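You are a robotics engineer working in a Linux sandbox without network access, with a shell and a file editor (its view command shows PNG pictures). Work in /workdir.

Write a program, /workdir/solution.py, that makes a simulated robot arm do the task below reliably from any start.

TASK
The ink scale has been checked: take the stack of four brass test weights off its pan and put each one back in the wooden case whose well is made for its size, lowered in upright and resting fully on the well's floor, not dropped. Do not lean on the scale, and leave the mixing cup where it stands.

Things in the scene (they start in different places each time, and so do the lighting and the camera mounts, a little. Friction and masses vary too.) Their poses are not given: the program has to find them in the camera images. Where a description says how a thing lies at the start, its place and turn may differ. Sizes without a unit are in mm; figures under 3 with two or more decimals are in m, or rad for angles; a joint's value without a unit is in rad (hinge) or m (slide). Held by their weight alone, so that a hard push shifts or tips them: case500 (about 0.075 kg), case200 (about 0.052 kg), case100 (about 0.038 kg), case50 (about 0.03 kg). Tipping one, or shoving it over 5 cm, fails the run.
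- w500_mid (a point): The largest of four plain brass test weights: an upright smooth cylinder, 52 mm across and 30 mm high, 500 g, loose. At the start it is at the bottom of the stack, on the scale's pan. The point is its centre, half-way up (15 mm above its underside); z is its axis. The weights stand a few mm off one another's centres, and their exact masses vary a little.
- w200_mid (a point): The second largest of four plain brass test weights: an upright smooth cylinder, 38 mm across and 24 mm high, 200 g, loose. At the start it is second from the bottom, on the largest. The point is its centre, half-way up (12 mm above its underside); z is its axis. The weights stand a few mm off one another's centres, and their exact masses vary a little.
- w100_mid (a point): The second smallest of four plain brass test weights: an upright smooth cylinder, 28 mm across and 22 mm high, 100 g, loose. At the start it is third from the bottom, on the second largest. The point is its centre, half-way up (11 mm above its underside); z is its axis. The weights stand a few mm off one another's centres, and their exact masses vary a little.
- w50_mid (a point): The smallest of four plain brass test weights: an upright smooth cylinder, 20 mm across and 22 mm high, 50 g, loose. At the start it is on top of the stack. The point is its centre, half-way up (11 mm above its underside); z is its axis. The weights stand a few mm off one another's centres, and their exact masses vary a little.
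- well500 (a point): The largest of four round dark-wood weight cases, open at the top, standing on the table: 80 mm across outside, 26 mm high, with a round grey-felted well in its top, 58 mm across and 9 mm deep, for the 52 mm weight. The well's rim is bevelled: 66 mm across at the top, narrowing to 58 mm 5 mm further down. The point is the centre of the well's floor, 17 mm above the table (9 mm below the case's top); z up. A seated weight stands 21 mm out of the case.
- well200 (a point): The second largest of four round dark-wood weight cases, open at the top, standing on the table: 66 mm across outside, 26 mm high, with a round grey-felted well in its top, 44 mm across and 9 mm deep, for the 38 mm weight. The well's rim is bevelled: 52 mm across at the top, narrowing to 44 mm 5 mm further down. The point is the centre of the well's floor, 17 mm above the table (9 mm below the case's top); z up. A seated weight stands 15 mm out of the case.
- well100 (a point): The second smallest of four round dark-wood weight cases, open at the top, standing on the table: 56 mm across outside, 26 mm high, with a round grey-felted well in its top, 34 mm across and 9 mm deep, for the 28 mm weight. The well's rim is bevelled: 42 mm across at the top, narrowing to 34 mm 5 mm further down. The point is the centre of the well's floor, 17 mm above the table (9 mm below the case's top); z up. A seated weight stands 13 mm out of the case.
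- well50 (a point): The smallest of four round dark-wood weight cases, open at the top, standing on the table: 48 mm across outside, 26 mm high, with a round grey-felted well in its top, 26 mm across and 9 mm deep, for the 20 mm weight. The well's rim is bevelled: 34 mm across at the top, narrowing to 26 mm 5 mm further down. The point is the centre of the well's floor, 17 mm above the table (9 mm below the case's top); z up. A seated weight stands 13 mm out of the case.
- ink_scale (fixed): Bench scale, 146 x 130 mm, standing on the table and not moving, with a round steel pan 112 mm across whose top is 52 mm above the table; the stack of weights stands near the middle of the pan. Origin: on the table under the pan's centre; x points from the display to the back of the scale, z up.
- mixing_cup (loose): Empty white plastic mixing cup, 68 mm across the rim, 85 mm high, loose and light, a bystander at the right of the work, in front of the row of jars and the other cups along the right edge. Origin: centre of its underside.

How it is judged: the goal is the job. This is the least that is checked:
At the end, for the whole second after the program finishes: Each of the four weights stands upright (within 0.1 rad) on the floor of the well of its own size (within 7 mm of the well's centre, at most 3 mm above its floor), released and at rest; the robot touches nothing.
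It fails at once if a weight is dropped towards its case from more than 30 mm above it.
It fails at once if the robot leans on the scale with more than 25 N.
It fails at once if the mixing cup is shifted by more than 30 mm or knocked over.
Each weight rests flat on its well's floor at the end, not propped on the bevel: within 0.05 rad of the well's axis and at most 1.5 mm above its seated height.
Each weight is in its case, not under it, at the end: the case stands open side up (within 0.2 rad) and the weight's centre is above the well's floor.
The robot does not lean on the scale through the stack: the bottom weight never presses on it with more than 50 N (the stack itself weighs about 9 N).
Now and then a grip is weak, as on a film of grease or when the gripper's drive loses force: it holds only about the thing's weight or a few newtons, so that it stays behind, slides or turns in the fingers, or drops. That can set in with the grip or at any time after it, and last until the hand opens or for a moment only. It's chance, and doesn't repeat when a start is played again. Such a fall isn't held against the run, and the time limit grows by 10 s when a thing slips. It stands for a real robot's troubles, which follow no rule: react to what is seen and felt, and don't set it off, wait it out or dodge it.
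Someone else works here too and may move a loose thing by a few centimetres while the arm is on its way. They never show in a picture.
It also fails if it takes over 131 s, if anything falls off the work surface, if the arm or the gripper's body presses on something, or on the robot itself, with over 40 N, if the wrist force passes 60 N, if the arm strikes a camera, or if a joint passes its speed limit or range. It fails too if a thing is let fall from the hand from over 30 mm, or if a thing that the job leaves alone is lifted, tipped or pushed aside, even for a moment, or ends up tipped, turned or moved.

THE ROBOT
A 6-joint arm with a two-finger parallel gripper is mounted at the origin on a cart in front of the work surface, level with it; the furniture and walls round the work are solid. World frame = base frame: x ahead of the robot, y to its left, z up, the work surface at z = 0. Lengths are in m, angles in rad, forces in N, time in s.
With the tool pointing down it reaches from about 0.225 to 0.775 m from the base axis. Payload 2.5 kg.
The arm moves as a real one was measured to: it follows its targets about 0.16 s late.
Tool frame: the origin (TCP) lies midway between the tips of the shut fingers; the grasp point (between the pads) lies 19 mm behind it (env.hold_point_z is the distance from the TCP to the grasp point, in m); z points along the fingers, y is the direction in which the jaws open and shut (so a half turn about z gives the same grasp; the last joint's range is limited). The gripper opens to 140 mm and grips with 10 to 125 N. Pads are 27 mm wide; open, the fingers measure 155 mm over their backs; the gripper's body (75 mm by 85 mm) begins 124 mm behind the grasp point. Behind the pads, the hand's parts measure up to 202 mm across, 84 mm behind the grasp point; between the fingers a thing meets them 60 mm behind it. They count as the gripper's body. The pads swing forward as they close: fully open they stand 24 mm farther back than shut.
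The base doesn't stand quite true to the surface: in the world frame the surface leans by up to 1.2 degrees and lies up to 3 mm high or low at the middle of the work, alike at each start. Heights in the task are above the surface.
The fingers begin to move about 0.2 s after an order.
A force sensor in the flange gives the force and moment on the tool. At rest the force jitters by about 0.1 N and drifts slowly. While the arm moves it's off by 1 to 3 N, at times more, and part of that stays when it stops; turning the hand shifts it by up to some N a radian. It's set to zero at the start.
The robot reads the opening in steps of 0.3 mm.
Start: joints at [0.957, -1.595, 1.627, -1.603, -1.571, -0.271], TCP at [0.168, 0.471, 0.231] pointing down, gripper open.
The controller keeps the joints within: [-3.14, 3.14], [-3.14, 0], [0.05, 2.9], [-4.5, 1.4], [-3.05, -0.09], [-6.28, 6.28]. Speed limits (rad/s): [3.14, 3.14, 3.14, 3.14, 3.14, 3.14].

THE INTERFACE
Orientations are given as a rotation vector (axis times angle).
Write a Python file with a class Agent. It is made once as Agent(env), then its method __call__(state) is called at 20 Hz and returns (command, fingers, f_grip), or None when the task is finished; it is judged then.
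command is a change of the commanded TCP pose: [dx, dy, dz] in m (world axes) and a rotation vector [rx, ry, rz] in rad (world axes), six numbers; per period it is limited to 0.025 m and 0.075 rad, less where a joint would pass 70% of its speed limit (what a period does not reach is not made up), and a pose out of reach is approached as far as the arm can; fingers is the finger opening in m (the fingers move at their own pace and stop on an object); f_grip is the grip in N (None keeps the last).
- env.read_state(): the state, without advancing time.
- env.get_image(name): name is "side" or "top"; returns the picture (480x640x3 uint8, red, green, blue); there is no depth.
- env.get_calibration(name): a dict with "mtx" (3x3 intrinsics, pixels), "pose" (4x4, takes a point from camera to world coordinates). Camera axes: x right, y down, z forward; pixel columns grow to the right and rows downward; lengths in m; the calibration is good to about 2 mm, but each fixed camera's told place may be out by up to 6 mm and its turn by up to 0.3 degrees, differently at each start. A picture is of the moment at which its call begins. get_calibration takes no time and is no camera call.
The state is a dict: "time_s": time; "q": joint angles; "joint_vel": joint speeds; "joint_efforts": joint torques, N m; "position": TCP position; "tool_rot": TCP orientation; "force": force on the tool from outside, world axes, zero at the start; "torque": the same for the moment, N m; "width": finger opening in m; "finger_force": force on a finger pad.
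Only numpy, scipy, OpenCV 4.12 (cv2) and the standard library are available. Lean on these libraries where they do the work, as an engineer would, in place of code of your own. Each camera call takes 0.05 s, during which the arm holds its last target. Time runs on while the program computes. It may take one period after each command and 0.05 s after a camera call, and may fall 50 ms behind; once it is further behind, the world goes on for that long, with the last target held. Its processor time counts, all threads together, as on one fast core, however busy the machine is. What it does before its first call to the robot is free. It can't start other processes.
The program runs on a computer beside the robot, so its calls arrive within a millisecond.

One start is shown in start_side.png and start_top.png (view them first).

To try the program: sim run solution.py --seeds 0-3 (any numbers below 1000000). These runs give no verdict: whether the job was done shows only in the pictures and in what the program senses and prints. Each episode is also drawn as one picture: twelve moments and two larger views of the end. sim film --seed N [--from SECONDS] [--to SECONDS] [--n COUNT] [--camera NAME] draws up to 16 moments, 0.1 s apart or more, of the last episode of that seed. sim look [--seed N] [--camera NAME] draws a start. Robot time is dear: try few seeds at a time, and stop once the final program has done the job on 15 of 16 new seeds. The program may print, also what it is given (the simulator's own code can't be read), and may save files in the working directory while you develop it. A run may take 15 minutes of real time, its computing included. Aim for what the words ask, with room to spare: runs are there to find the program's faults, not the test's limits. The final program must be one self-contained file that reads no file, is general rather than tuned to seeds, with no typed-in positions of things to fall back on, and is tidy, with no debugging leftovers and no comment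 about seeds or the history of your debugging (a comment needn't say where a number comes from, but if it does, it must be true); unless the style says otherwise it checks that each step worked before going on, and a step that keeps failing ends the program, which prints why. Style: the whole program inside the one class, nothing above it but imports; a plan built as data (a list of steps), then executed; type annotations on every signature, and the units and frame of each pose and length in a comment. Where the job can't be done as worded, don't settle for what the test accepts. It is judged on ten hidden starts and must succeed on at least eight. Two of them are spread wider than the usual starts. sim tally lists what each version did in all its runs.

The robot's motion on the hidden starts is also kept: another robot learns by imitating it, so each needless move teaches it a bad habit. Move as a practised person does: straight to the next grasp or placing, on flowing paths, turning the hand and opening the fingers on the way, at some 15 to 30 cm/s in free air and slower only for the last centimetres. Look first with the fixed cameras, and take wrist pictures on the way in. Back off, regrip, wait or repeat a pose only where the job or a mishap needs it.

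View /workdir/start_side.png

View /workdir/start_top.png

```bash
cd /workdir; ls -la; sim --help; sim run --help; sim look --help; sim film --help; nproc; python3 -c "import cv2,scipy;print(cv2.__version__,scipy.__version__)"
```

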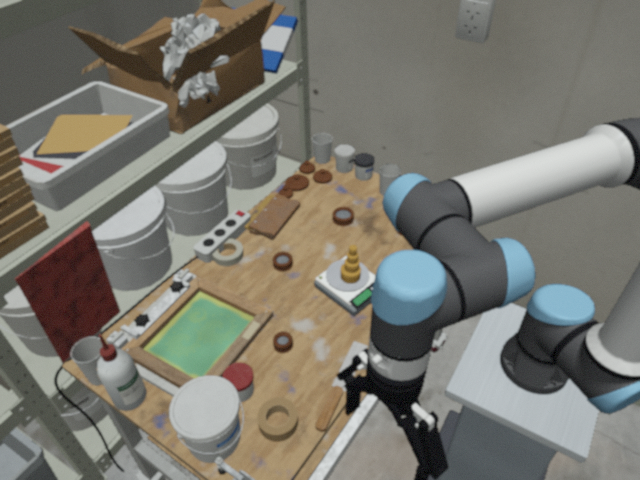

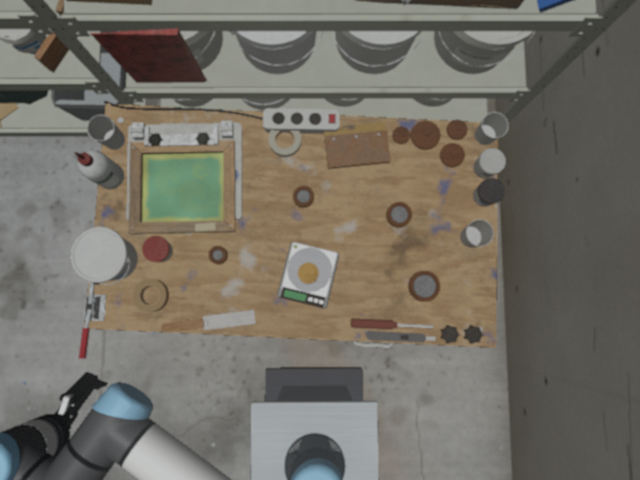

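```text
total 864
drwxr-xr-x  3 agent agent   4096 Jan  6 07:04 .
drwxr-xr-x 23 root  root    4096 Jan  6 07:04 ..
drwxr-xr-x  2 agent agent   4096 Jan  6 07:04 pics
-rw-r--r--  1 agent agent 487491 Jan  1  1970 start_side.png
-rw-r--r--  1 agent agent 378214 Jan  1  1970 start_top.png
usage: sim [-h] {run,look,film,tally} ...

positional arguments:
  {run,look,film,tally}

options:
  -h, --help            show this help message and exit
usage: sim run [-h] [--seeds SEEDS] [--film] program

positional arguments:
  program

options:
  -h, --help     show this help message and exit
  --seeds SEEDS
  --film
usage: sim look [-h] [--seed SEED] [--camera CAMERA]

options:
  -h, --help       show this help message and exit
  --seed SEED
  --camera CAMERA
usage: sim film [-h] [--seed SEED] [--from START] [--to STOP] [--n N]
                [--camera CAMERA]

options:
  -h, --help       show this help message and exit
  --seed SEED
  --from START
  --to STOP
  --n N
  --camera CAMERA
4
4.12.0 1.16.1
```

```bash
cd /workdir; mkdir -p dev; cat > dev/probe.py <<'E'
import numpy as np, cv2, pickle, time, os
class Agent:
    def __init__(s, env):
        s.env=env
        print([a for a in dir(env) if not a.startswith('_')], env.hold_point_z)
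    def __call__(s, st):
        d={'st':st}
        for n in ('top','side'):
            d[n]=[s.env.get_image(n) for _ in range(4)]
            d[n+'c']=s.env.get_calibration(n)
            print(n,d[n+'c'])
        print(st)
        k=len([f for f in os.listdir('/workdir/dev') if f.startswith('p_')])
        pickle.dump(d,open('/workdir/dev/p_%d.pkl'%(time.time()*1000%1e9),'wb'))
        return None
E
sim run dev/probe.py --seeds 0-3; ls dev pics; sim tally
```

```text
seed 0: ran (1.7 s)
  peaks (forces smoothed over 0.04 s; joint_speed as a share of its limit): {'wrist_N': 0.02, 'joint_speed': 0.0}
  printed:
    ['PlanningError', 'get_calibration', 'get_image', 'hold_point_z', 'read_state'] 0.0188
    top {'mtx': array([[554.27182359,   0.        , 318.84648027],
           [  0.        , 554.27182359, 242.25282342],
           [  0.        ,   0.        ,   1.        ]]), 'pose': array([[ 0.00262611, -0.99249433,  0.12226249,  0.3973403 ],
           [-0.99999117, -0.00300737, -0.00293396,  0.01003169],
           [ 0.00327963, -0.12225371, -0.99249346,  1.44409673],
           [ 0.        ,  0.        ,  0.        ,  1.        ]])}
    side {'mtx': array([[524.8707366 ,   0.        , 321.15249365],
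           [  0.        , 524.8707366 , 239.34955558],
           [  0.        ,   0.        ,   1.        ]]), 'pose': array([[-0.86485313, -0.32393679,  0.38352838,  0.03254023],
           [-0.50154511,  0.59091642, -0.63187838,  0.8166519 ],
           [-0.02194456, -0.73883878, -0.67352483,  0.99677895],
           [ 0.        ,  0.        ,  0.        ,  1.        ]])}
    {'time_s': 0.0, 'q': array([ 0.956688, -1.594512,  1.627224, -1.6035  , -1.5708  , -0.271332]), 'joint_vel': array([ 0.00135723, -0.00080442, -0.00274976, -0.00101937, -0.00199702,
           -0.00012867]), 'joint_efforts': array([ 3.89404518e-01, -2.28163943e+01, -2.36866404e+01, -2.64226169e+00,
            2.55679528e-02,  6.72507449e-03]), 'position': array([0.16805979, 0.47090904, 0.23119284]), 'tool_rot': array([ 2.56775753e+00,  1.81002385e+00, -1.03804679e-05]), 'force': array([0., 0., 0.]), 'torque': array([-3.08109206e-05, -4.33519496e-04,  2.62240452e-04]), 'finger_force': 0.0, 'width': 0.140054}
seed 1: ran (1.7 s)
  peaks (forces smoothed over 0.04 s; joint_speed as a share of its limit): {'wrist_N': 0.02, 'joint_speed': 0.0}
  printed:
    ['PlanningError', 'get_calibration', 'get_image', 'hold_point_z', 'read_state'] 0.0188
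    top {'mtx': array([[554.27182359,   0.        , 318.84648027],
           [  0.        , 554.27182359, 242.25282342],
           [  0.        ,   0.        ,   1.        ]]), 'pose': array([[-1.93239914e-02, -9.94956261e-01,  9.84308016e-02,
             3.97176759e-01],
           [-9.99796059e-01,  1.86520554e-02, -7.74220249e-03,
            -6.65402062e-04],
           [ 5.86721608e-03, -9.85603377e-02, -9.95113780e-01,
             1.43962590e+00],
           [ 0.00000000e+00,  0.00000000e+00,  0.00000000e+00,
             1.00000000e+00]])}
    side {'mtx': array([[524.8707366 ,   0.        , 321.15249365],
           [  0.        , 524.8707366 , 239.34955558],
           [  0.        ,   0.        ,   1.        ]]), 'pose': array([[-0.87457298, -0.3221013 ,  0.36245393,  0.04980889],
           [-0.48461826,  0.60582446, -0.63096899,  0.82167735],
           [-0.01634753, -0.72748022, -0.68593388,  1.02020864],
           [ 0.        ,  0.        ,  0.        ,  1.        ]])}
    {'time_s': 0.0, 'q': array([ 0.9567  , -1.594488,  1.6272  , -1.603512, -1.5708  , -0.271296]), 'joint_vel': array([-5.20382532e-04,  5.19167555e-04, -2.34929808e-03, -2.34043685e-06,
            3.22777964e-03,  2.24043791e-03]), 'joint_efforts': array([ 3.93064686e-01, -2.28385273e+01, -2.36782866e+01, -2.63975510e+00,
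            4.42193518e-02,  1.56914838e-02]), 'position': array([0.16806239, 0.47092277, 0.23119428]), 'tool_rot': array([2.56778255e+00, 1.80999536e+00, 7.37319901e-06]), 'force': array([0., 0., 0.]), 'torque': array([0.00502474, 0.00334963, 0.00189338]), 'finger_force': 0.0, 'width': 0.140054}
seed 2: ran (1.7 s)
  peaks (forces smoothed over 0.04 s; joint_speed as a share of its limit): {'wrist_N': 0.02, 'joint_speed': 0.0}
  printed:
    ['PlanningError', 'get_calibration', 'get_image', 'hold_point_z', 'read_state'] 0.0188
    top {'mtx': array([[554.27182359,   0.        , 318.84648027],
           [  0.        , 554.27182359, 242.25282342],
           [  0.        ,   0.        ,   1.        ]]), 'pose': array([[-2.92377175e-02, -9.92449126e-01,  1.19121318e-01,
             3.83061528e-01],
           [-9.99560548e-01,  2.96114665e-02,  1.36839559e-03,
            -8.14817729e-03],
           [-4.88541993e-03, -1.19028961e-01, -9.92878764e-01,
             1.46831849e+00],
           [ 0.00000000e+00,  0.00000000e+00,  0.00000000e+00,
             1.00000000e+00]])}
    side {'mtx': array([[524.8707366 ,   0.        , 321.15249365],
           [  0.        , 524.8707366 , 239.34955558],
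           [  0.        ,   0.        ,   1.        ]]), 'pose': array([[-0.86030617, -0.32926359,  0.38917705,  0.05495353],
           [-0.50882118,  0.60137067, -0.61599864,  0.81661762],
           [-0.03121374, -0.72796896, -0.68489919,  1.01537182],
           [ 0.        ,  0.        ,  0.        ,  1.        ]])}
    {'time_s': 0.0, 'q': array([ 0.956724, -1.594488,  1.627212, -1.6035  , -1.570812, -0.271272]), 'joint_vel': array([-0.00085897, -0.00117605,  0.00169591,  0.0010903 ,  0.00191215,
           -0.00212516]), 'joint_efforts': array([ 3.89465153e-01, -2.28534054e+01, -2.36873000e+01, -2.64259817e+00,
            2.70994829e-02, -1.21845125e-02]), 'position': array([0.16804962, 0.47091755, 0.23118718]), 'tool_rot': array([ 2.56776672e+00,  1.80998420e+00, -2.17986693e-05]), 'force': array([0., 0., 0.]), 'torque': array([-7.71354211e-05,  7.29984576e-04,  5.50476589e-04]), 'finger_force': 0.0, 'width': 0.140054}
seed 3: ran (1.7 s)
  peaks (forces smoothed over 0.04 s; joint_speed as a share of its limit): {'wrist_N': 0.02, 'joint_speed': 0.0}
  printed:
    ['PlanningError', 'get_calibration', 'get_image', 'hold_point_z', 'read_state'] 0.0188
    top {'mtx': array([[554.27182359,   0.        , 318.84648027],
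           [  0.        , 554.27182359, 242.25282342],
           [  0.        ,   0.        ,   1.        ]]), 'pose': array([[-1.24323027e-02, -9.94312483e-01,  1.05773929e-01,
             3.98378828e-01],
           [-9.99920042e-01,  1.26071473e-02,  9.84508150e-04,
            -8.58152978e-03],
           [-2.31241625e-03, -1.05753232e-01, -9.94389716e-01,
             1.46344161e+00],
           [ 0.00000000e+00,  0.00000000e+00,  0.00000000e+00,
             1.00000000e+00]])}
    side {'mtx': array([[524.8707366 ,   0.        , 321.15249365],
           [  0.        , 524.8707366 , 239.34955558],
           [  0.        ,   0.        ,   1.        ]]), 'pose': array([[-0.83566325, -0.38365546,  0.3930336 ,  0.03195264],
           [-0.54912365,  0.56873654, -0.61237404,  0.81415588],
           [ 0.01140807, -0.72756253, -0.68594652,  1.01176218],
           [ 0.        ,  0.        ,  0.        ,  1.        ]])}
    {'time_s': 0.0, 'q': array([ 0.956712, -1.5945  ,  1.6272  , -1.6035  , -1.570776, -0.271296]), 'joint_vel': array([-0.00130612,  0.00139715,  0.00026643,  0.00163079, -0.00026944,
           -0.00148754]), 'joint_efforts': array([ 3.75338395e-01, -2.28784020e+01, -2.36911025e+01, -2.62366213e+00,
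            3.50642742e-02, -2.44682061e-03]), 'position': array([0.16804715, 0.4709255 , 0.23119886]), 'tool_rot': array([-2.56775685e+00, -1.81000031e+00,  5.29510648e-06]), 'force': array([0., 0., 0.]), 'torque': array([-0.0039557 ,  0.00061957,  0.00301553]), 'finger_force': 0.0, 'width': 0.140054}
4 run
dev:
p_219111039.pkl
p_219111046.pkl
p_219111112.pkl
p_219111312.pkl
probe.py

pics:
version 1, dev/probe.py: 4 runs, on seeds 0-3; peak wrist force 0 N, highest fall 0 mm, largest shift of a thing to be left alone 0 mm
The program as it stands hasn't run.
```

```bash
cd /workdir; cat > dev/v.py <<'E'
import pickle,glob,cv2,numpy as np
T=[];S=[]
for f in sorted(glob.glob('dev/p_*.pkl')):
    d=pickle.load(open(f,'rb'))
    a=np.array(d['top']).astype(float);print(a.std(0,ddof=1).mean(), np.array(d['side']).astype(float).std(0,ddof=1).mean())
    T.append(cv2.resize(d['top'][0][110:350,170:520,::-1],None,fx=2.8,fy=2.8,interpolation=cv2.INTER_CUBIC))
    S.append(cv2.resize(d['side'][0][150:390,200:480,::-1],None,fx=3,fy=3,interpolation=cv2.INTER_CUBIC))
g=lambda T:np.vstack([np.hstack(T[:2]),np.hstack(T[2:4])])
cv2.imwrite('dev/t.png',g(T));cv2.imwrite('dev/s.png',g(S))
E
python3 dev/v.py
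```

View /workdir/dev/t.png

View /workdir/dev/s.png

```text
0.7890426170155873 1.4964704988207551
0.8093902613434963 1.6634040654043005
0.8199906811441363 1.5502175046156277
0.7860873347587876 1.5788393851159401
```

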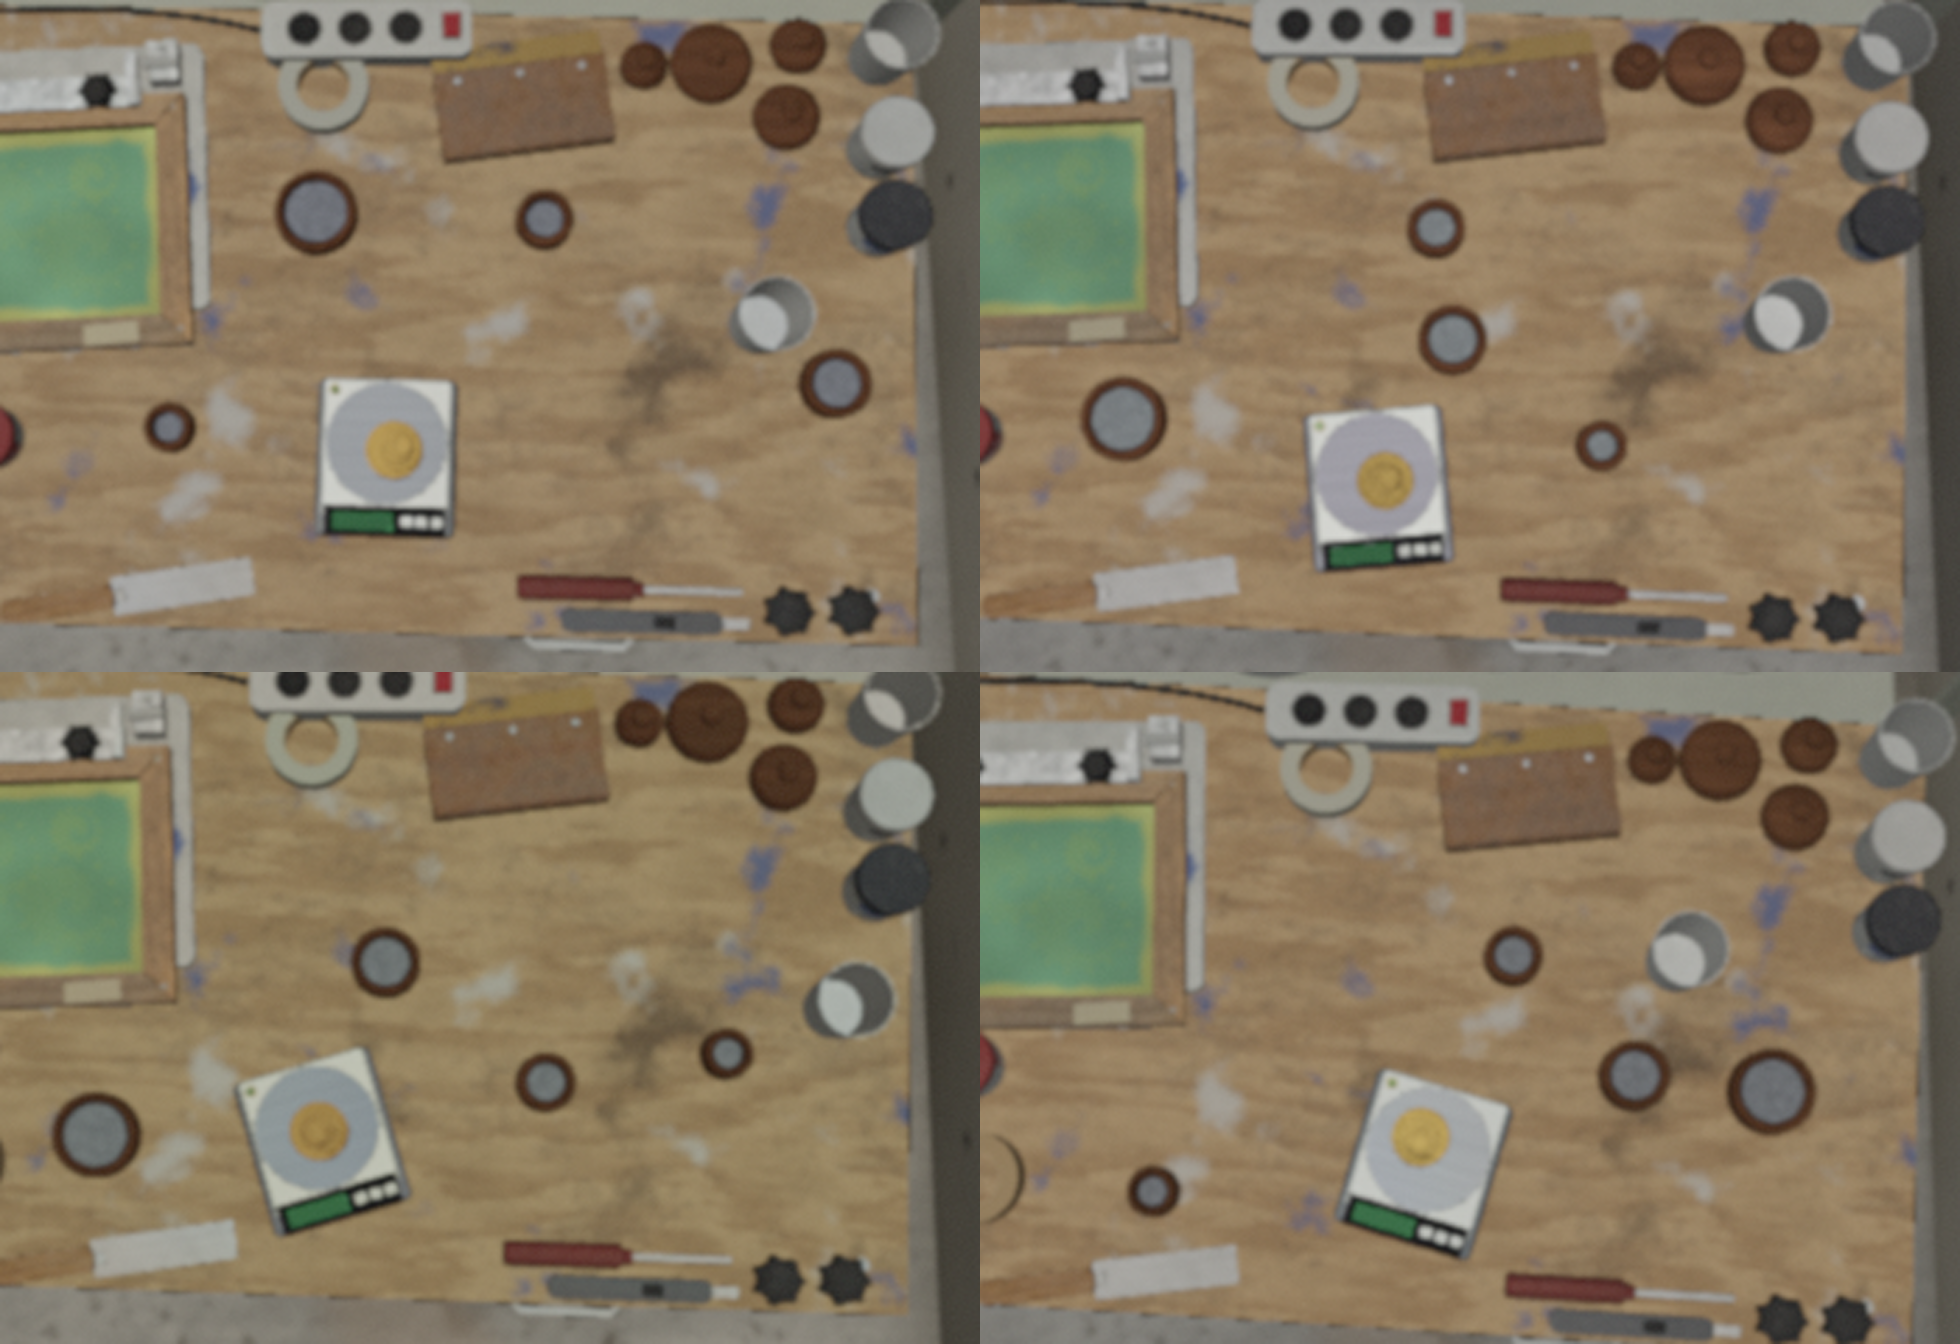

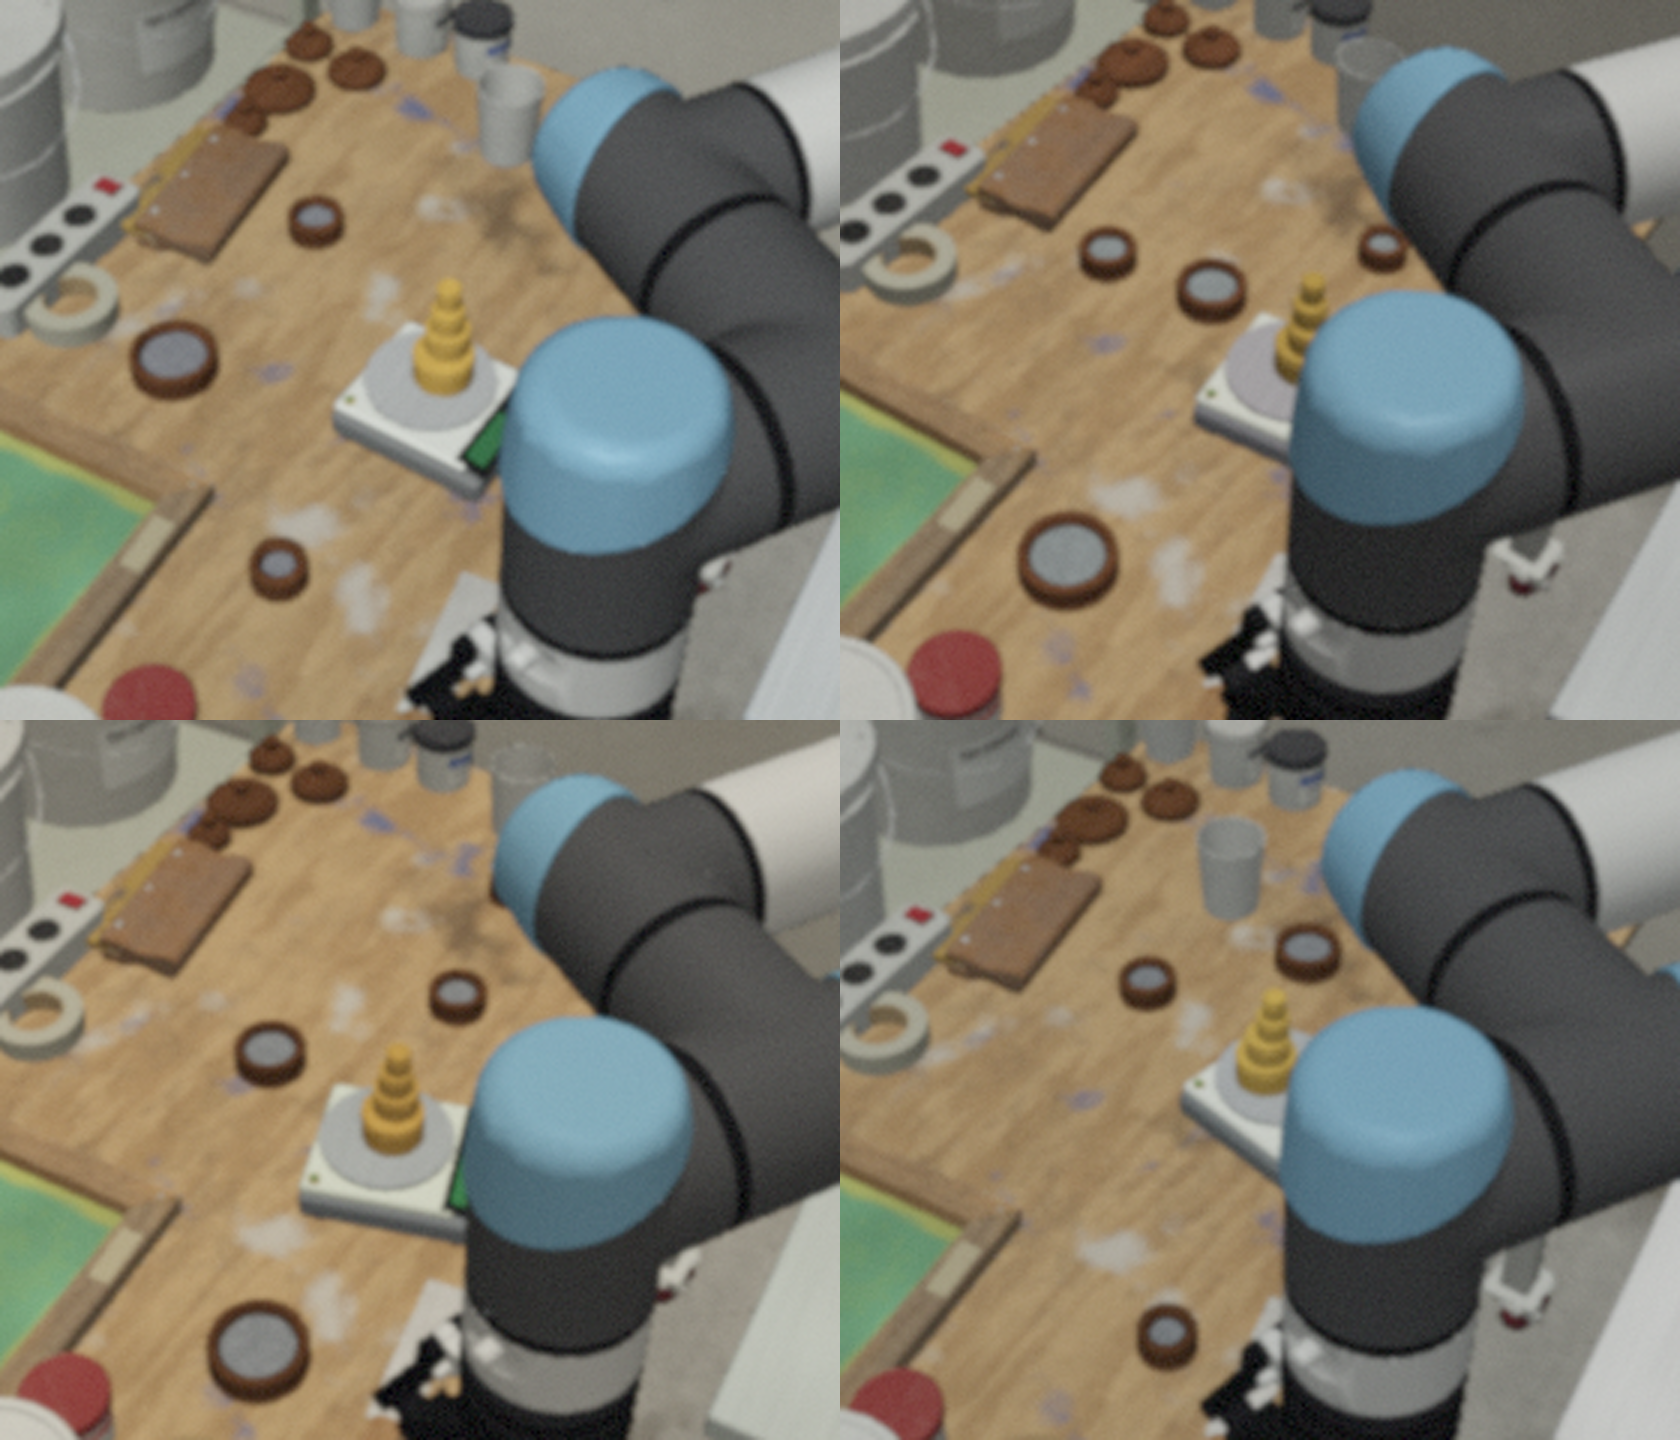

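```bash
cd /workdir; cat > dev/explore.py <<'E'
import numpy as np, cv2, pickle, time, os
from scipy.spatial.transform import Rotation as R
def down(yaw): # yaw = direction of jaw axis
    y=np.array([np.cos(yaw),np.sin(yaw),0]);z=np.array([0,0,-1.]);return R.from_matrix(np.c_[np.cross(y,z),y,z])
class Agent:
    def __init__(s, env):
        s.env=env; s.log=[]; s.fr=[]; s.g=s.run(); s.w=.14
    def snap(s,tag):
        for n in ('top','side'):
            st=s.env.read_state(); s.fr.append((tag,n,st,s.env.get_image(n)))
    def cmd(s,p,r):
        d=np.r_[p-s.p,(r*s.r.inv()).as_rotvec()]; s.p=p; s.r=r; return d,s.w,40
    def move(s,p,yaw,v=.2,wait=10,snap=None):
        p=np.array(p,float);p0=s.p;r0=s.r;dr=(down(yaw)*r0.inv()).as_rotvec()
        n=int(max(np.linalg.norm(p-p0)/v,np.linalg.norm(dr)/.7)*1.5/.05)+2
        for i in range(1,n+1):
            u=i/n;u=u*u*(3-2*u)
            if snap and i%8==0: s.snap(snap)
            yield s.cmd(p0+(p-p0)*u,R.from_rotvec(dr*u)*r0)
        for i in range(wait): yield s.cmd(s.p,s.r)
    def touch(s):
        f0=s.st['force'][2]
        while s.st['force'][2]-f0<4 and s.p[2]>-.015: yield s.cmd(s.p-[0,0,.0005],s.r)
        print('touch',s.st['position'],s.p,s.st['force'])
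        for i in range(6): yield s.cmd(s.p,s.r)
        print('   ',s.st['position'],s.p,s.st['force'])
    def run(s):
        s.p=s.st['position'].copy(); s.r=R.from_rotvec(s.st['tool_rot'])
        s.cal={n:s.env.get_calibration(n) for n in ('top','side')}
        s.snap('start')
        im=s.fr[0][3]; h=cv2.cvtColor(im,cv2.COLOR_RGB2HSV)
        m=cv2.inRange(h,(17,140,120),(30,255,255)); m=cv2.morphologyEx(m,cv2.MORPH_OPEN,np.ones((7,7)))
        n,l,stt,c=cv2.connectedComponentsWithStats(m); k=1+np.argmax(stt[1:,4])
        K,T=s.cal['top']['mtx'],s.cal['top']['pose']; d=T[:3,:3]@np.linalg.solve(K,np.r_[c[k],1]); P=T[:3,3]+d*(.082-T[2,3])/d[2]
        print(P)
        s.w=.05
        yield from s.move([P[0],P[1],.19],.47,snap='fly'); s.snap('hover')
        for w in (.14,.1,.07,.03,0):
            s.w=w; yield from s.move(s.p,.47,wait=20); s.snap('w')
        s.w=.05
        for yaw in (0,-.5,-1.1,.47):
            yield from s.move(s.p,yaw); s.snap('yaw')
        s.w=0
        for xy in ((.50,.12),(.62,.05),(.60,-.25),(.36,-.28),(.36,-.08),(.34,.22)):
            yield from s.move([*s.p[:2],.19],.47,wait=0,v=.3)
            yield from s.move([*xy,.19],.47,v=.3);s.snap('hi')
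            yield from s.move([*xy,.012],.47,v=.3);s.snap('lo')
            yield from s.touch()
        yield from s.move([*s.p[:2],.19],.47)
        pickle.dump(dict(log=s.log,fr=s.fr,cal=s.cal),open('/workdir/dev/e.pkl','wb'))
    def __call__(s, st):
        s.st=st; o=next(s.g,None); s.log.append((st,s.p.copy(),s.w)); return o
E
python3 - <<'E'
import pickle,glob,numpy as np,cv2
fs=sorted(glob.glob('/workdir/dev/p_*.pkl'))
for f in fs:
    d=pickle.load(open(f,'rb'));print(d['topc']['pose'][:3,3])
    im=d['top'][0].copy();K,T=d['topc']['mtx'],d['topc']['pose']
    if abs(T[2,3]-1.4683)<1e-3:
        for xy in ((.50,.12),(.62,.05),(.60,-.25),(.36,-.28),(.36,-.08),(.34,.22)):
            p=K@T[:3,:3].T@(np.r_[xy,0]-T[:3,3]);cv2.circle(im,tuple((p[:2]/p[2]).astype(int).tolist()),6,(255,0,0))
        cv2.imwrite('/workdir/dev/t.png',cv2.resize(im[...,::-1],None,fx=2,fy=2))
E
```

View /workdir/dev/t.png

```text
[ 0.38306153 -0.00814818  1.46831849]
[ 0.39837883 -0.00858153  1.46344161]
[ 3.97176759e-01 -6.65402062e-04  1.43962590e+00]
[0.3973403  0.01003169 1.44409673]
```

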